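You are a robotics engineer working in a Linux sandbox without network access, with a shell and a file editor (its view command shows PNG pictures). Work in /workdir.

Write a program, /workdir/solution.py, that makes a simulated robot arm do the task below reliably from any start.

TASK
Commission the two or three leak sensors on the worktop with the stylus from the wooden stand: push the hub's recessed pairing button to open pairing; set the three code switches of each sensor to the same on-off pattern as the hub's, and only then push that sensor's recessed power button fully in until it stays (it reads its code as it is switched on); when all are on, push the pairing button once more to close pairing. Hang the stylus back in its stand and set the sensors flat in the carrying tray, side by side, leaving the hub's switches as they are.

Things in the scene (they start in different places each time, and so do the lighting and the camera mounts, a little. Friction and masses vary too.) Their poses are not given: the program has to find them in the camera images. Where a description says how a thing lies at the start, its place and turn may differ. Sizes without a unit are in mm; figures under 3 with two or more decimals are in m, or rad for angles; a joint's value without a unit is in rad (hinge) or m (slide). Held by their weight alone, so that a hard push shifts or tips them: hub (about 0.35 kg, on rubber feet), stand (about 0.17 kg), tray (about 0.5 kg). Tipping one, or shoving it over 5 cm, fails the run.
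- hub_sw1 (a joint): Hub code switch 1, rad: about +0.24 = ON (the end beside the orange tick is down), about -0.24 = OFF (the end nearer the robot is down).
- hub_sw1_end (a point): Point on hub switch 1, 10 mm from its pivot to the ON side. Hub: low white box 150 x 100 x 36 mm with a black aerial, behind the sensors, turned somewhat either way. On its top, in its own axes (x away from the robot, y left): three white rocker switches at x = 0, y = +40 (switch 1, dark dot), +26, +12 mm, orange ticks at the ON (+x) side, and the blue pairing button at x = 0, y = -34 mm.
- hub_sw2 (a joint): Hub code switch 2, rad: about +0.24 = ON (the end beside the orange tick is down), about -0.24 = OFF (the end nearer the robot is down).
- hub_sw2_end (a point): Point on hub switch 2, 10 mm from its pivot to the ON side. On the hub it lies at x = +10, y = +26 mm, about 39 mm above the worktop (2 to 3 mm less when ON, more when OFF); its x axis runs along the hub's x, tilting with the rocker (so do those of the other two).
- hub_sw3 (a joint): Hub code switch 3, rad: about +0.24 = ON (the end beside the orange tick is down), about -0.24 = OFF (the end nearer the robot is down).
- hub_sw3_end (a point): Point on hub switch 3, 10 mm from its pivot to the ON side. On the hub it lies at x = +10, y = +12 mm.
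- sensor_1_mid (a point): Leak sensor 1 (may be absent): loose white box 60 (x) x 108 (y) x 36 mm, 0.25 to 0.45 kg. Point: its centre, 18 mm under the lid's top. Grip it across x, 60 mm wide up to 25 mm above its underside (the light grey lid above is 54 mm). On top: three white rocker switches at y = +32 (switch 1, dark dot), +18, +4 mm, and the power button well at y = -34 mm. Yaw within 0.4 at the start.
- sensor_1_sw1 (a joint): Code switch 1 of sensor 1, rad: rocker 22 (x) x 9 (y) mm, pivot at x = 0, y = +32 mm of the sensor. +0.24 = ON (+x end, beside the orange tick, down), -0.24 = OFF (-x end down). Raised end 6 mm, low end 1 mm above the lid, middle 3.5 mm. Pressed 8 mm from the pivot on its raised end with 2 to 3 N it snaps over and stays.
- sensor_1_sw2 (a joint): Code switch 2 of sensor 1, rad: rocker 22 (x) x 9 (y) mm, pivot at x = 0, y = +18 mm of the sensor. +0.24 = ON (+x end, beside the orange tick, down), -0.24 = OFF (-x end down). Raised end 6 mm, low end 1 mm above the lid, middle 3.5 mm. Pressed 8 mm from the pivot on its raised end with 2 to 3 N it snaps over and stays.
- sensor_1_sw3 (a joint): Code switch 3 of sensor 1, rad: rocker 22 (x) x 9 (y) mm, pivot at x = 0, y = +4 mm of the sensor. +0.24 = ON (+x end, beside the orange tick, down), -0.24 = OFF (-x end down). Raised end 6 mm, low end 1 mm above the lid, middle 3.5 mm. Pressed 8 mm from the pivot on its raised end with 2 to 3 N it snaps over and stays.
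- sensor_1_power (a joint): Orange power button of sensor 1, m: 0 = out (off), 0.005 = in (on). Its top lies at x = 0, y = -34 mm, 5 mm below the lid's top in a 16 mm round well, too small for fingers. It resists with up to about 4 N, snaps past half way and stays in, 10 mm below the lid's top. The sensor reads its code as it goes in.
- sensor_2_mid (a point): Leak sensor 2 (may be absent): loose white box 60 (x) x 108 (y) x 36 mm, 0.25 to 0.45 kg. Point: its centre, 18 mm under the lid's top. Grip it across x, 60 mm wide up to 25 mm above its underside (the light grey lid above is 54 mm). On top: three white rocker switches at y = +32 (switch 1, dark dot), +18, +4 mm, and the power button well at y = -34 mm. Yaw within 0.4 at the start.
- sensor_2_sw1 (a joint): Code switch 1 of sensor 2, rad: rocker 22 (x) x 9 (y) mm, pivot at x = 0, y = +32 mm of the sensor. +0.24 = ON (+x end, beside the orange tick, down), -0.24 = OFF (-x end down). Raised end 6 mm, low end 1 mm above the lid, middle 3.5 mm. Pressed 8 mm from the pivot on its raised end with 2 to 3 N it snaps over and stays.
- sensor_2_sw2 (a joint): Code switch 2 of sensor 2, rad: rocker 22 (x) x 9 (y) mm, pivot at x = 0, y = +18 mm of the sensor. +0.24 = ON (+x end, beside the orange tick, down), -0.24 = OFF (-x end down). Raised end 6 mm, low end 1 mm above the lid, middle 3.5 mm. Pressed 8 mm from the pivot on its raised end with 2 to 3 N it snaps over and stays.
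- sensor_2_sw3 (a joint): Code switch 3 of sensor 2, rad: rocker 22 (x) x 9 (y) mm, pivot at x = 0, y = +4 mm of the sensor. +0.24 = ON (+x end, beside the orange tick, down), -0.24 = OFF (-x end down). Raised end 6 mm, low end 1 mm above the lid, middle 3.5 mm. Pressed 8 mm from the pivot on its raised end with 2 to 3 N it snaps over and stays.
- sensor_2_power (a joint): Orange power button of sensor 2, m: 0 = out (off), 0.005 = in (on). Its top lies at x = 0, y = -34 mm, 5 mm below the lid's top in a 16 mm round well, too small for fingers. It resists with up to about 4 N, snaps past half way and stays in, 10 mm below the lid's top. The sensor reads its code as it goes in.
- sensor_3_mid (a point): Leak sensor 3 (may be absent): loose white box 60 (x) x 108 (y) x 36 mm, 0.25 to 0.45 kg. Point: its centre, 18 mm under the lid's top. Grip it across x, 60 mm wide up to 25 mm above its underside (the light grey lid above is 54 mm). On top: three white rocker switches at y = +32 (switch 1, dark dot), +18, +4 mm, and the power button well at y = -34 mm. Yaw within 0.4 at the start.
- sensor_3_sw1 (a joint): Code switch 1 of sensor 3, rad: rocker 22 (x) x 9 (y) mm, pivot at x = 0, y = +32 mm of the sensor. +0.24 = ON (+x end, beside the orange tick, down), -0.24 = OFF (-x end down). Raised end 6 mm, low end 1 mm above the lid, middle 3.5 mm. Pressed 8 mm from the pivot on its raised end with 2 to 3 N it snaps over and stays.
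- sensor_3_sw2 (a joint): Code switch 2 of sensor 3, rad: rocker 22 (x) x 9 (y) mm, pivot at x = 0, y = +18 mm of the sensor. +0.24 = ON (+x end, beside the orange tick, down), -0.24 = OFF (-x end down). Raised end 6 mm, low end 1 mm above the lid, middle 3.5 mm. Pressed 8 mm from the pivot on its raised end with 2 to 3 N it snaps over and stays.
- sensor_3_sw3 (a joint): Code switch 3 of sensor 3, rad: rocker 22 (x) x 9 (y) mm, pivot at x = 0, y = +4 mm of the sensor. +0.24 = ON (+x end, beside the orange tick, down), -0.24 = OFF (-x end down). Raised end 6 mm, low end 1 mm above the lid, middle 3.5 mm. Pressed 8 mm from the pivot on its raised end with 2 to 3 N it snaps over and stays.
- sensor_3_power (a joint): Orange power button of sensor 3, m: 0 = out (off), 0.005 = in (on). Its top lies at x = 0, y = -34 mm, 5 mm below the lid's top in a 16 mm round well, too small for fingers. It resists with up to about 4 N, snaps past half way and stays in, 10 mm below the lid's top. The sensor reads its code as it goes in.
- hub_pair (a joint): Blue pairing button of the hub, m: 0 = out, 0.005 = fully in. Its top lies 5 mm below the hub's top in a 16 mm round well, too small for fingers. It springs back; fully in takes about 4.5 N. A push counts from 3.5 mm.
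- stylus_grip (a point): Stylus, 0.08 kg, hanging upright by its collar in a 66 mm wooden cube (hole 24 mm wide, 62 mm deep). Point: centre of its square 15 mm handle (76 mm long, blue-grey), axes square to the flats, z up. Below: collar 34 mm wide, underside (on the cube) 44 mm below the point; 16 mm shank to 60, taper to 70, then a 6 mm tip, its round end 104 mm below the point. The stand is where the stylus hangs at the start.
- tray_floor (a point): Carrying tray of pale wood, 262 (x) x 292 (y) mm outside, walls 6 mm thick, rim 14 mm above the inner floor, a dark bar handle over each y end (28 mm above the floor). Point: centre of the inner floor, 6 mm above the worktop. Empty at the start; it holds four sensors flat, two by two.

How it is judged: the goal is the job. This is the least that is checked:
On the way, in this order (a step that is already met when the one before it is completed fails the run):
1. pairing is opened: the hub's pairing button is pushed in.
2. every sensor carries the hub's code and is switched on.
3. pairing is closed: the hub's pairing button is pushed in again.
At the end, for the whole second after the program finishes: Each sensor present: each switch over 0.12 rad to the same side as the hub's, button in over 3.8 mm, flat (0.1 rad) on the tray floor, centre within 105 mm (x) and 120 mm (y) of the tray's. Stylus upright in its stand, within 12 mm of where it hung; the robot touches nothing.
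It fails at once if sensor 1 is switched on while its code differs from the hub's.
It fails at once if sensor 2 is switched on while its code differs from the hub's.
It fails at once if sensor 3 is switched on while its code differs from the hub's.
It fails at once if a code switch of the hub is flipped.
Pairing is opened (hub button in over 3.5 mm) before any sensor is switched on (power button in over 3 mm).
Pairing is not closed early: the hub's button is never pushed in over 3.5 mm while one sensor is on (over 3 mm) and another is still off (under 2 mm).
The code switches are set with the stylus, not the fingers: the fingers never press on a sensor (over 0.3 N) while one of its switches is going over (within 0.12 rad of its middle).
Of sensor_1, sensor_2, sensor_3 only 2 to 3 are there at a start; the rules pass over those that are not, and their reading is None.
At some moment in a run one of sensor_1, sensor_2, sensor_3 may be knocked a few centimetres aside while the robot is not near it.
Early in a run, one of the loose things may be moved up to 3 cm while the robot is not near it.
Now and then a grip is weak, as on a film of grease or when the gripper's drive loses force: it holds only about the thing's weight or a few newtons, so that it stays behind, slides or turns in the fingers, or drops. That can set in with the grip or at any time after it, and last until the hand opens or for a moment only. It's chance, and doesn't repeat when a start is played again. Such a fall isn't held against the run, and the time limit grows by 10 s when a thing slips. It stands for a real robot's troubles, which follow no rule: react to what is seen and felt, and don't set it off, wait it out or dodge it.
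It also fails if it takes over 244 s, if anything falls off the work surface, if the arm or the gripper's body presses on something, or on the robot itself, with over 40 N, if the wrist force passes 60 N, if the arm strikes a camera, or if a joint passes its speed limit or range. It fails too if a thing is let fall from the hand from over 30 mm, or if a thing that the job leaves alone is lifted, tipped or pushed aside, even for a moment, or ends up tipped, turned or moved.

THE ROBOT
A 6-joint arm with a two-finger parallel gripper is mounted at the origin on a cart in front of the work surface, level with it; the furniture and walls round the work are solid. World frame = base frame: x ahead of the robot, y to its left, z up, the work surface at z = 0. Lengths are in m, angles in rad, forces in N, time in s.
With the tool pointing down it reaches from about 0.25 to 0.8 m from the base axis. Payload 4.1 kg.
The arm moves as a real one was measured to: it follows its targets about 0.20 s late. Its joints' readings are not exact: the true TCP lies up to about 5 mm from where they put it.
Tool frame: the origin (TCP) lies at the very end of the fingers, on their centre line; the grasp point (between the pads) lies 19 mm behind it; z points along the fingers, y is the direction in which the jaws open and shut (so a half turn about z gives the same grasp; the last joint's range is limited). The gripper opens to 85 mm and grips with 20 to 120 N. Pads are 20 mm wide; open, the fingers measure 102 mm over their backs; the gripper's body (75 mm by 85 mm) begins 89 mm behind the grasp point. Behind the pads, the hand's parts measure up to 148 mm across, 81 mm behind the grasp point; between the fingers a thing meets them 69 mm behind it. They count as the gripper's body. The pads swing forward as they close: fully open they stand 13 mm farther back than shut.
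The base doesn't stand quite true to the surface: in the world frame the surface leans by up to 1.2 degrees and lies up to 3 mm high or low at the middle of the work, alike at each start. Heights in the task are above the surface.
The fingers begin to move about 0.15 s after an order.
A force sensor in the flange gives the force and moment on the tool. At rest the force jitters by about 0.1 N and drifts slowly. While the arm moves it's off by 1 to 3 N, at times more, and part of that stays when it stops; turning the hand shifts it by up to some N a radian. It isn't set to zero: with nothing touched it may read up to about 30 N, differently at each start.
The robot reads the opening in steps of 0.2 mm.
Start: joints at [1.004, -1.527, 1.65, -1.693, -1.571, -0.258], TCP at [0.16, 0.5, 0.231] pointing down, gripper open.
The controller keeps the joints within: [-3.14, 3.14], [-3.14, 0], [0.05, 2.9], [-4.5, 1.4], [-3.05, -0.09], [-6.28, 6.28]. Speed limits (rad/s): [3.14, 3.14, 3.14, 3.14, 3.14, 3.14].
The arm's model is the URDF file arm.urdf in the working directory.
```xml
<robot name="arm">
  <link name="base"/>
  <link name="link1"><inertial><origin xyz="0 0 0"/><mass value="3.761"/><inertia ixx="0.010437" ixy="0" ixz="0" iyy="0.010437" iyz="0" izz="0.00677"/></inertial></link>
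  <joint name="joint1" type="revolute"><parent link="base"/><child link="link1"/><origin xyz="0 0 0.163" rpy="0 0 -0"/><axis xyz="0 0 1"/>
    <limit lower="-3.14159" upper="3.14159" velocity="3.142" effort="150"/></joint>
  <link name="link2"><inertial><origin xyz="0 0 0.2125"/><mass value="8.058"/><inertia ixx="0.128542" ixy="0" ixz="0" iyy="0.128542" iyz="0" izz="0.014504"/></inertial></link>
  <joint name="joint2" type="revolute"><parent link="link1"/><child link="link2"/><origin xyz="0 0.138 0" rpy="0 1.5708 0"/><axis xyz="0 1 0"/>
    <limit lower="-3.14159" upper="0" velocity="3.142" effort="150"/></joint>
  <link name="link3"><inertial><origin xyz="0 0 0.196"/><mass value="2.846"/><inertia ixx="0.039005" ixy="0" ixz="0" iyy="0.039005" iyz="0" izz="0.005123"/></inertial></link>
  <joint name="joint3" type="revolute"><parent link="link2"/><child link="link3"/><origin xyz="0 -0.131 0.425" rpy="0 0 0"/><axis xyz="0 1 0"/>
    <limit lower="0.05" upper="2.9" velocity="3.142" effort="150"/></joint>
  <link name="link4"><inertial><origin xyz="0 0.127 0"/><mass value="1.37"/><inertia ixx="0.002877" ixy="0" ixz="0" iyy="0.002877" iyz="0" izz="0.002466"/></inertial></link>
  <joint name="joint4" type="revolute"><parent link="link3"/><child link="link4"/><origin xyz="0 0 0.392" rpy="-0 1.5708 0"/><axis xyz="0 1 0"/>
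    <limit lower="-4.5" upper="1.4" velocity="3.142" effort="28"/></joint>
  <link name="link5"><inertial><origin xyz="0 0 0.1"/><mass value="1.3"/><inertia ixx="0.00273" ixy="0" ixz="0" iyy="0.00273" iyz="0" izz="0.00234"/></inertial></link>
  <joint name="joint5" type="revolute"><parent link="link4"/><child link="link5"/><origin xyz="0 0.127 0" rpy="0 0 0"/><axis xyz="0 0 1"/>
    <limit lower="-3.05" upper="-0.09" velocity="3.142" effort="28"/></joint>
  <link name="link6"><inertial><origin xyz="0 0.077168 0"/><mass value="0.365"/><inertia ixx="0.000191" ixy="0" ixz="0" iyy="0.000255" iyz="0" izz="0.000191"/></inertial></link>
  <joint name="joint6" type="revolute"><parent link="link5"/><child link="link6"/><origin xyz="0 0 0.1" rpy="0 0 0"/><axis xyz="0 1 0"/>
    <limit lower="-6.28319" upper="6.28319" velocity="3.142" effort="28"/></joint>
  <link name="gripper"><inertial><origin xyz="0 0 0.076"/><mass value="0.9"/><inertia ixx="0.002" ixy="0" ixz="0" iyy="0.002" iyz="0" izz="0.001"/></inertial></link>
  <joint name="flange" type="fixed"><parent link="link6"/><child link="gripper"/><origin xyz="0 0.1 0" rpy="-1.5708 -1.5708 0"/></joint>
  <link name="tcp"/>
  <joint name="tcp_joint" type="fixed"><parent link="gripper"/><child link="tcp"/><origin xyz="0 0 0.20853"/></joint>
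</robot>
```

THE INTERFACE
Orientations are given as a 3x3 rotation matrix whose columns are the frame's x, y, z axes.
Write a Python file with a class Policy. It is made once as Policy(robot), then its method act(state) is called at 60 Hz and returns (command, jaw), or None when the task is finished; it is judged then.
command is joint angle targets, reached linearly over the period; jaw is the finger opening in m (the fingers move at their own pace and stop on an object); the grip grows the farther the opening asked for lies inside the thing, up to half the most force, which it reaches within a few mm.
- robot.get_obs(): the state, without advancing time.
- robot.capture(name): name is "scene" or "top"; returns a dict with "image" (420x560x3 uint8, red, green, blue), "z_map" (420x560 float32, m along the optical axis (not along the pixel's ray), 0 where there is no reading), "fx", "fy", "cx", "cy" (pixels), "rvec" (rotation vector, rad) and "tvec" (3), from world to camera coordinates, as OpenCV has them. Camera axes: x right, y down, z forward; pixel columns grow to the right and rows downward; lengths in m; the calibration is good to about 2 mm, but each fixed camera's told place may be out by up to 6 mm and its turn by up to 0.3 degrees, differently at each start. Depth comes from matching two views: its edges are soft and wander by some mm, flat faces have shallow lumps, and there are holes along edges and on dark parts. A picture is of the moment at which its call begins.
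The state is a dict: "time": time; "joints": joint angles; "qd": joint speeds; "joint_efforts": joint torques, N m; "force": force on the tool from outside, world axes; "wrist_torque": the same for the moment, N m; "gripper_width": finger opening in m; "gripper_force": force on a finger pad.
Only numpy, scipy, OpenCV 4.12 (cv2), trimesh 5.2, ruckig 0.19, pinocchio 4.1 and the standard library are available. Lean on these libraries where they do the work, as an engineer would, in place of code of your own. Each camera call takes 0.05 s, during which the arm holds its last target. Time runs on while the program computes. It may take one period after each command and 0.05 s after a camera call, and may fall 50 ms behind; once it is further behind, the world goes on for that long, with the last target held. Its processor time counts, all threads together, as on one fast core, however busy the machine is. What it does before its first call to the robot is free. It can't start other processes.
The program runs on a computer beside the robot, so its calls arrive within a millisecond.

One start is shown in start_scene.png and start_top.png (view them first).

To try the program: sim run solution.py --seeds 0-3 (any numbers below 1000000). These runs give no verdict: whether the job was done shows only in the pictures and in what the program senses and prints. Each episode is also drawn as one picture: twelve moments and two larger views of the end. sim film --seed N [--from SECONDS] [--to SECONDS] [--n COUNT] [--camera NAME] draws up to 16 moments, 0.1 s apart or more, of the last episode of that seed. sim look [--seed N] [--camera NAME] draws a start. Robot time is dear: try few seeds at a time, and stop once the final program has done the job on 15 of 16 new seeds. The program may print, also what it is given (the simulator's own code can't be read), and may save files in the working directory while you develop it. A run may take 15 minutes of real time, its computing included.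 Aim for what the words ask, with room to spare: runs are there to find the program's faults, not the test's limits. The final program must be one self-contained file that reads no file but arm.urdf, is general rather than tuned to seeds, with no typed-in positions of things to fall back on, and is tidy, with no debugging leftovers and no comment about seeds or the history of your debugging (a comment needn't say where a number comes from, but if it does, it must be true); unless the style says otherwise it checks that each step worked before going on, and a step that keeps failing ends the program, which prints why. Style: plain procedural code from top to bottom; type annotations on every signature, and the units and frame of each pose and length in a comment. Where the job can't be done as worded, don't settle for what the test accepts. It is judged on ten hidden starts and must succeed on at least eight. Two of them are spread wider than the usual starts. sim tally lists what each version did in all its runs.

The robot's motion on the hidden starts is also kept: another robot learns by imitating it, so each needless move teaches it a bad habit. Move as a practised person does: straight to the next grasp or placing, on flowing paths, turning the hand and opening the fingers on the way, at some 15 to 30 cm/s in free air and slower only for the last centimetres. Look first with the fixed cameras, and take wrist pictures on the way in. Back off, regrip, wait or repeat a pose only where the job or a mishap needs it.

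View /workdir/start_scene.png

View /workdir/start_top.png

```bash
cd /workdir; ls -la; sim --help; nproc; python -V; cat arm.urdf | head -50
```

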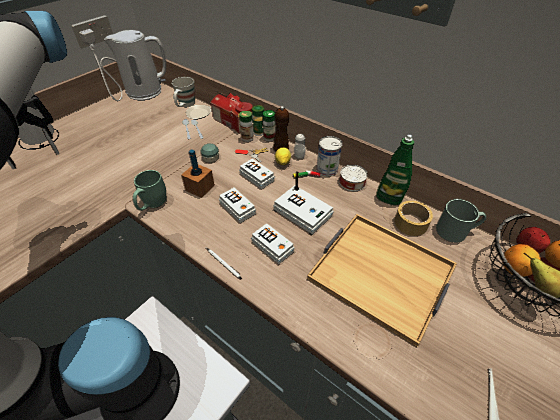

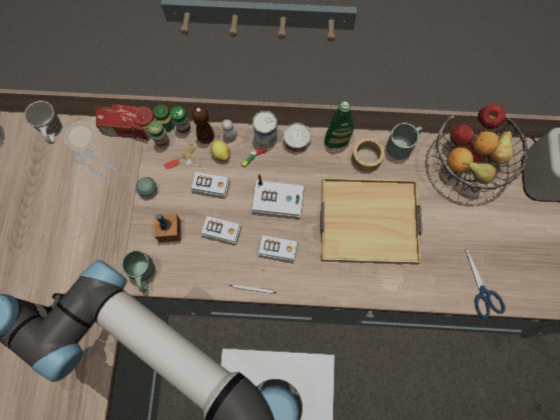

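```text
total 812
drwxr-xr-x  3 agent agent   4096 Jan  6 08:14 .
drwxr-xr-x 23 root  root    4096 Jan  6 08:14 ..
-rw-r--r--  1 agent agent   2854 Jan  1  1970 arm.urdf
drwxr-xr-x  2 agent agent   4096 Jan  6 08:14 pics
-rw-r--r--  1 agent agent 456591 Jan  1  1970 start_scene.png
-rw-r--r--  1 agent agent 356143 Jan  1  1970 start_top.png
usage: sim [-h] {run,look,film,tally} ...

positional arguments:
  {run,look,film,tally}

options:
  -h, --help            show this help message and exit
4
Python 3.13.15
<robot name="arm">
  <link name="base"/>
  <link name="link1"><inertial><origin xyz="0 0 0"/><mass value="3.761"/><inertia ixx="0.010437" ixy="0" ixz="0" iyy="0.010437" iyz="0" izz="0.00677"/></inertial></link>
  <joint name="joint1" type="revolute"><parent link="base"/><child link="link1"/><origin xyz="0 0 0.163" rpy="0 0 -0"/><axis xyz="0 0 1"/>
    <limit lower="-3.14159" upper="3.14159" velocity="3.142" effort="150"/></joint>
  <link name="link2"><inertial><origin xyz="0 0 0.2125"/><mass value="8.058"/><inertia ixx="0.128542" ixy="0" ixz="0" iyy="0.128542" iyz="0" izz="0.014504"/></inertial></link>
  <joint name="joint2" type="revolute"><parent link="link1"/><child link="link2"/><origin xyz="0 0.138 0" rpy="0 1.5708 0"/><axis xyz="0 1 0"/>
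    <limit lower="-3.14159" upper="0" velocity="3.142" effort="150"/></joint>
  <link name="link3"><inertial><origin xyz="0 0 0.196"/><mass value="2.846"/><inertia ixx="0.039005" ixy="0" ixz="0" iyy="0.039005" iyz="0" izz="0.005123"/></inertial></link>
  <joint name="joint3" type="revolute"><parent link="link2"/><child link="link3"/><origin xyz="0 -0.131 0.425" rpy="0 0 0"/><axis xyz="0 1 0"/>
    <limit lower="0.05" upper="2.9" velocity="3.142" effort="150"/></joint>
  <link name="link4"><inertial><origin xyz="0 0.127 0"/><mass value="1.37"/><inertia ixx="0.002877" ixy="0" ixz="0" iyy="0.002877" iyz="0" izz="0.002466"/></inertial></link>
  <joint name="joint4" type="revolute"><parent link="link3"/><child link="link4"/><origin xyz="0 0 0.392" rpy="-0 1.5708 0"/><axis xyz="0 1 0"/>
    <limit lower="-4.5" upper="1.4" velocity="3.142" effort="28"/></joint>
  <link name="link5"><inertial><origin xyz="0 0 0.1"/><mass value="1.3"/><inertia ixx="0.00273" ixy="0" ixz="0" iyy="0.00273" iyz="0" izz="0.00234"/></inertial></link>
  <joint name="joint5" type="revolute"><parent link="link4"/><child link="link5"/><origin xyz="0 0.127 0" rpy="0 0 0"/><axis xyz="0 0 1"/>
    <limit lower="-3.05" upper="-0.09" velocity="3.142" effort="28"/></joint>
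  <link name="link6"><inertial><origin xyz="0 0.077168 0"/><mass value="0.365"/><inertia ixx="0.000191" ixy="0" ixz="0" iyy="0.000255" iyz="0" izz="0.000191"/></inertial></link>
  <joint name="joint6" type="revolute"><parent link="link5"/><child link="link6"/><origin xyz="0 0 0.1" rpy="0 0 0"/><axis xyz="0 1 0"/>
    <limit lower="-6.28319" upper="6.28319" velocity="3.142" effort="28"/></joint>
  <link name="gripper"><inertial><origin xyz="0 0 0.076"/><mass value="0.9"/><inertia ixx="0.002" ixy="0" ixz="0" iyy="0.002" iyz="0" izz="0.001"/></inertial></link>
  <joint name="flange" type="fixed"><parent link="link6"/><child link="gripper"/><origin xyz="0 0.1 0" rpy="-1.5708 -1.5708 0"/></joint>
  <link name="tcp"/>
  <joint name="tcp_joint" type="fixed"><parent link="gripper"/><child link="tcp"/><origin xyz="0 0 0.20853"/></joint>
</robot>
```

```bash
cd /workdir; sim run --help; sim look --help; sim film --help; sim tally --help; ls pics; python -c "import matplotlib; print(matplotlib.__version__)"; pip list 2>/dev/null
```

```text
usage: sim run [-h] [--seeds SEEDS] [--film] program

positional arguments:
  program

options:
  -h, --help     show this help message and exit
  --seeds SEEDS
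  --film
usage: sim look [-h] [--seed SEED] [--camera CAMERA]

options:
  -h, --help       show this help message and exit
  --seed SEED
  --camera CAMERA
usage: sim film [-h] [--seed SEED] [--from START] [--to STOP] [--n N]
                [--camera CAMERA]

options:
  -h, --help       show this help message and exit
  --seed SEED
  --from START
  --to STOP
  --n N
  --camera CAMERA
usage: sim tally [-h] [program]

positional arguments:
  program

options:
  -h, --help  show this help message and exit
Traceback (most recent call last):
  File "<string>", line 1, in <module>
    import matplotlib; print(matplotlib.__version__)
    ^^^^^^^^^^^^^^^^^
ModuleNotFoundError: No module named 'matplotlib'
```

```bash
cd /workdir; mkdir -p dev data; cat > dev/grab.py <<'E'
import numpy as np, pickle, time, os
class Policy:
    def __init__(self, robot):
        self.r=robot
    def act(self, s):
        d={'top':[], 'scene':[], 'obs':s}
        for i in range(6):
            for n in ('top','scene'):
                d[n].append(self.r.capture(n))
        k=0
        while os.path.exists(f'/workdir/data/g{k}.pkl'): k+=1
        k=f'{k}'
        pickle.dump(d,open(f'/workdir/data/g{k}.pkl','wb'))
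        print(k, s, {a:b for a,b in d['top'][0].items() if a not in('image','z_map')},{a:b for a,b in d['scene'][0].items() if a not in('image','z_map')})
        return None
E
time sim run dev/grab.py --seeds 0-1; ls data pics
```

```text
seed 0: ran (1.9 s)
  peaks (forces smoothed over 0.04 s; joint_speed as a share of its limit): {'wrist_N': 0.03, 'joint_speed': 0.0}
  printed:
    1 {'time': 0.0, 'joints': array([ 1.003872, -1.527108,  1.649652, -1.693188, -1.5708  , -0.258168]), 'qd': array([ 0.00150775, -0.00090825, -0.0036352 , -0.00066754, -0.00296512,
           -0.00032326]), 'joint_efforts': array([-2.52872790e-01, -2.47376717e+01, -2.29835930e+01, -2.57345378e+00,
           -3.39365324e-02,  1.73925982e-02]), 'force': array([  4.82686017,   9.19634465, -15.39871734]), 'wrist_torque': array([ 0.22942203, -0.28596971, -0.09760945]), 'gripper_force': 0.0, 'gripper_width': 0.085505} {'fx': 511.4927765447491, 'fy': 511.4927765447491, 'cx': 283.24476306240064, 'cy': 218.39213496941684, 'rvec': array([ 2.12421942, -1.97437167,  0.297735  ]), 'tvec': array([0.00201591, 0.52830796, 1.38025949])} {'fx': 348.94744548421767, 'fy': 348.94744548421767, 'cx': 282.74502554848107, 'cy': 207.41344327023896, 'rvec': array([ 2.17318503, -1.13207127,  0.38907787]), 'tvec': array([-0.27602771,  0.37336081,  0.71934039])}
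seed 1: ran (1.9 s)
  peaks (forces smoothed over 0.04 s; joint_speed as a share of its limit): {'wrist_N': 0.03, 'joint_speed': 0.0}
  printed:
    0 {'time': 0.0, 'joints': array([ 1.003908, -1.527084,  1.649604, -1.693224, -1.570788, -0.258084]), 'qd': array([-0.00058599,  0.00056769, -0.00318864,  0.00046656,  0.00286109,
            0.00231856]), 'joint_efforts': array([-2.43475063e-01, -2.47944997e+01, -2.29621442e+01, -2.56701794e+00,
            1.39521947e-02,  4.04144600e-02]), 'force': array([ 1.34714271, -8.82481047, -3.97232342]), 'wrist_torque': array([-0.0869429 ,  0.03879922, -0.09754322]), 'gripper_force': 0.0, 'gripper_width': 0.085505} {'fx': 511.4927765447491, 'fy': 511.4927765447491, 'cx': 283.24476306240064, 'cy': 218.39213496941684, 'rvec': array([ 2.09124317, -2.03219882,  0.27218085]), 'tvec': array([0.01049555, 0.49532749, 1.38759536])} {'fx': 348.94744548421767, 'fy': 348.94744548421767, 'cx': 282.74502554848107, 'cy': 207.41344327023896, 'rvec': array([ 2.17600743, -1.10641827,  0.41321913]), 'tvec': array([-0.28414713,  0.39608198,  0.69800833])}
2 run
data:
g0.pkl
g1.pkl

pics:

real	0m14.359s
user	0m0.029s
sys	0m0.000s
```

```bash
cd /workdir; cat > dev/v1.py <<'E'
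import numpy as np, pickle, cv2
d=pickle.load(open('data/g1.pkl','rb'))
for n,(x0,y0,x1,y1) in (('top',(140,160,320,280)),('scene',(170,140,350,270))):
    ims=np.array([c['image'] for c in d[n]]).astype(float); zs=np.array([c['z_map'] for c in d[n]])
    print(n, ims.std(0)[y0:y1,x0:x1].mean(), np.median(zs.std(0)[y0:y1,x0:x1]))
    a=cv2.resize(ims[0][y0:y1,x0:x1].astype(np.uint8)[...,::-1],None,fx=7,fy=7,interpolation=cv2.INTER_NEAREST)
    c=d[n][0]; R=cv2.Rodrigues(c['rvec'])[0]; print(-R.T@c['tvec'])
    v,u=np.mgrid[:420,:560]; z=zs[0]
    P=(np.stack([(u-c['cx'])/c['fx']*z,(v-c['cy'])/c['fy']*z,z],-1)-c['tvec'])@R
    h=np.clip((P[...,2]+.01)/.07*255,0,255).astype(np.uint8); hh=cv2.applyColorMap(h,cv2.COLORMAP_TURBO); hh[z==0]=0
    b=cv2.resize(hh[y0:y1,x0:x1],None,fx=7,fy=7,interpolation=cv2.INTER_NEAREST)
    cv2.imwrite(f'pics/{n}.png',a); cv2.imwrite(f'pics/{n}z.png',b)
E
python dev/v1.py
```

View /workdir/pics/top.png

View /workdir/pics/scene.png

View /workdir/pics/topz.png

View /workdir/pics/scenez.png

```text
top 1.2144369665069907 0.0032390873
[8.99885160e-02 1.27786449e-03 1.47517120e+00]
scene 2.240139727273526 0.0019130162
[ 0.01395223 -0.36272589  0.77541953]
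```

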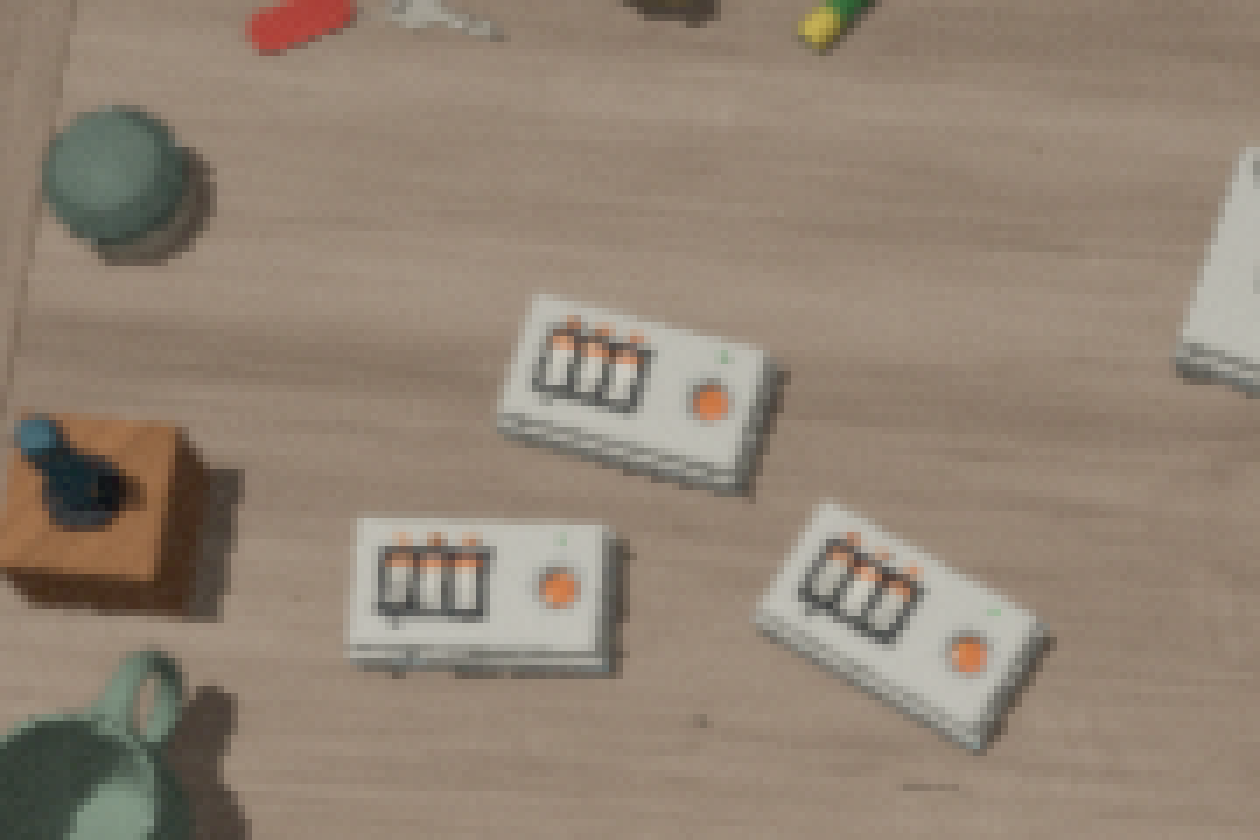

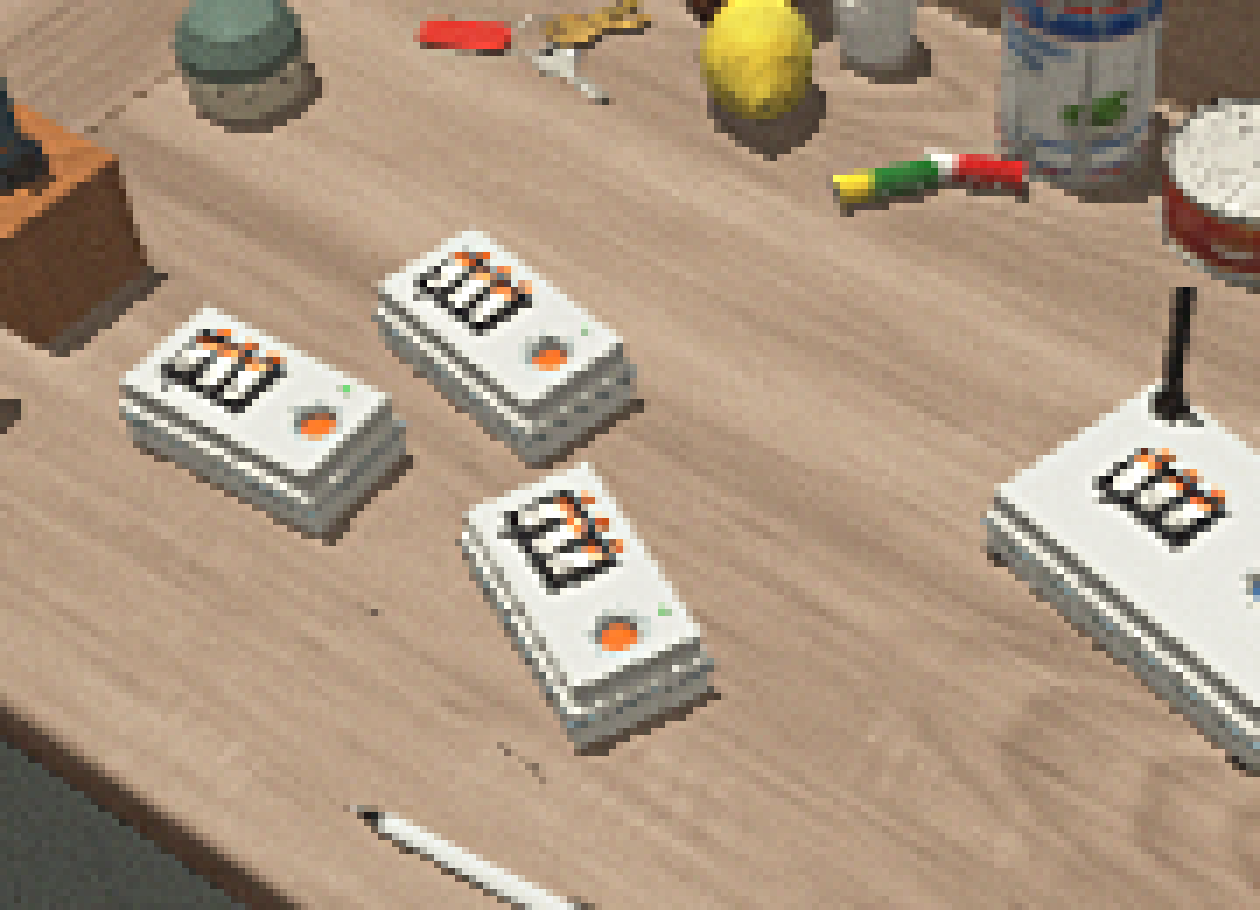

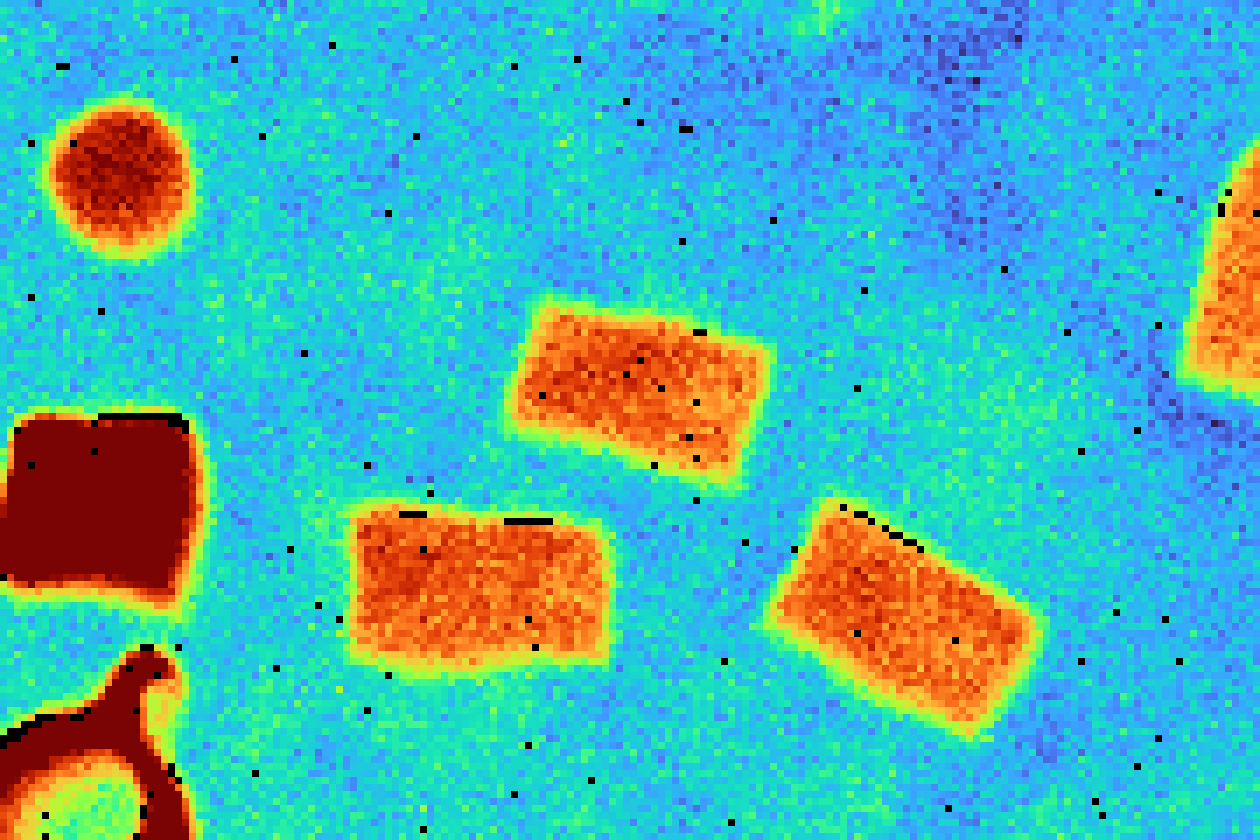

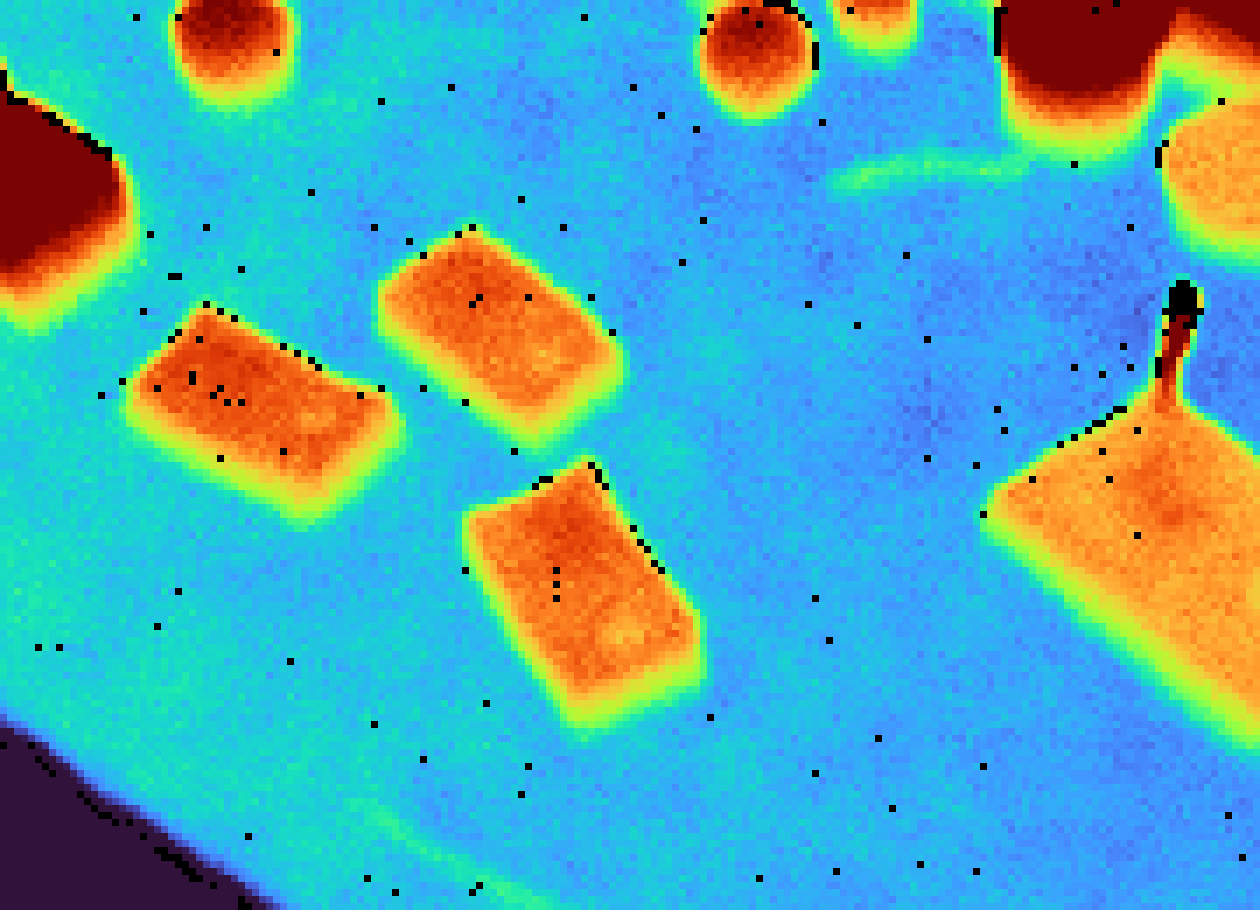

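```bash
cd /workdir; sim look --seed 1; sim look --seed 1 --camera foo; ls -R pics . | head -40; time sim run dev/grab.py --seeds 2-11 | grep -E "seed|^    [0-9]+ " | cut -c1-40
```

```text
picture: /workdir/pics/look_1.png
.:
arm.urdf
data
dev
pics
start_scene.png
start_top.png

./data:
g0.pkl
g1.pkl

./dev:
grab.py
v1.py

./pics:
look_1.png
scene.png
scenez.png
top.png
topz.png

pics:
look_1.png
scene.png
scenez.png
top.png
topz.png
seed 2: ran (1.9 s)
    2 {'time': 0.0, 'joints': array([ 1.
seed 3: ran (1.9 s)
    3 {'time': 0.0, 'joints': array([ 1.
seed 4: ran (1.9 s)
    4 {'time': 0.0, 'joints': array([ 1.
seed 5: ran (1.9 s)
    5 {'time': 0.0, 'joints': array([ 1.
seed 6: ran (1.9 s)
    6 {'time': 0.0, 'joints': array([ 1.
seed 7: ran (1.9 s)
    7 {'time': 0.0, 'joints': array([ 1.
seed 8: ran (1.9 s)
    9 {'time': 0.0, 'joints': array([ 1.
seed 9: ran (1.9 s)
    8 {'time': 0.0, 'joints': array([ 1.
seed 10: ran (1.9 s)
    10 {'time': 0.0, 'joints': array([ 1
seed 11: ran (1.9 s)
    11 {'time': 0.0, 'joints': array([ 1
refused: cameras: scene, top

real	0m48.962s
user	0m0.024s
sys	0m0.011s
```

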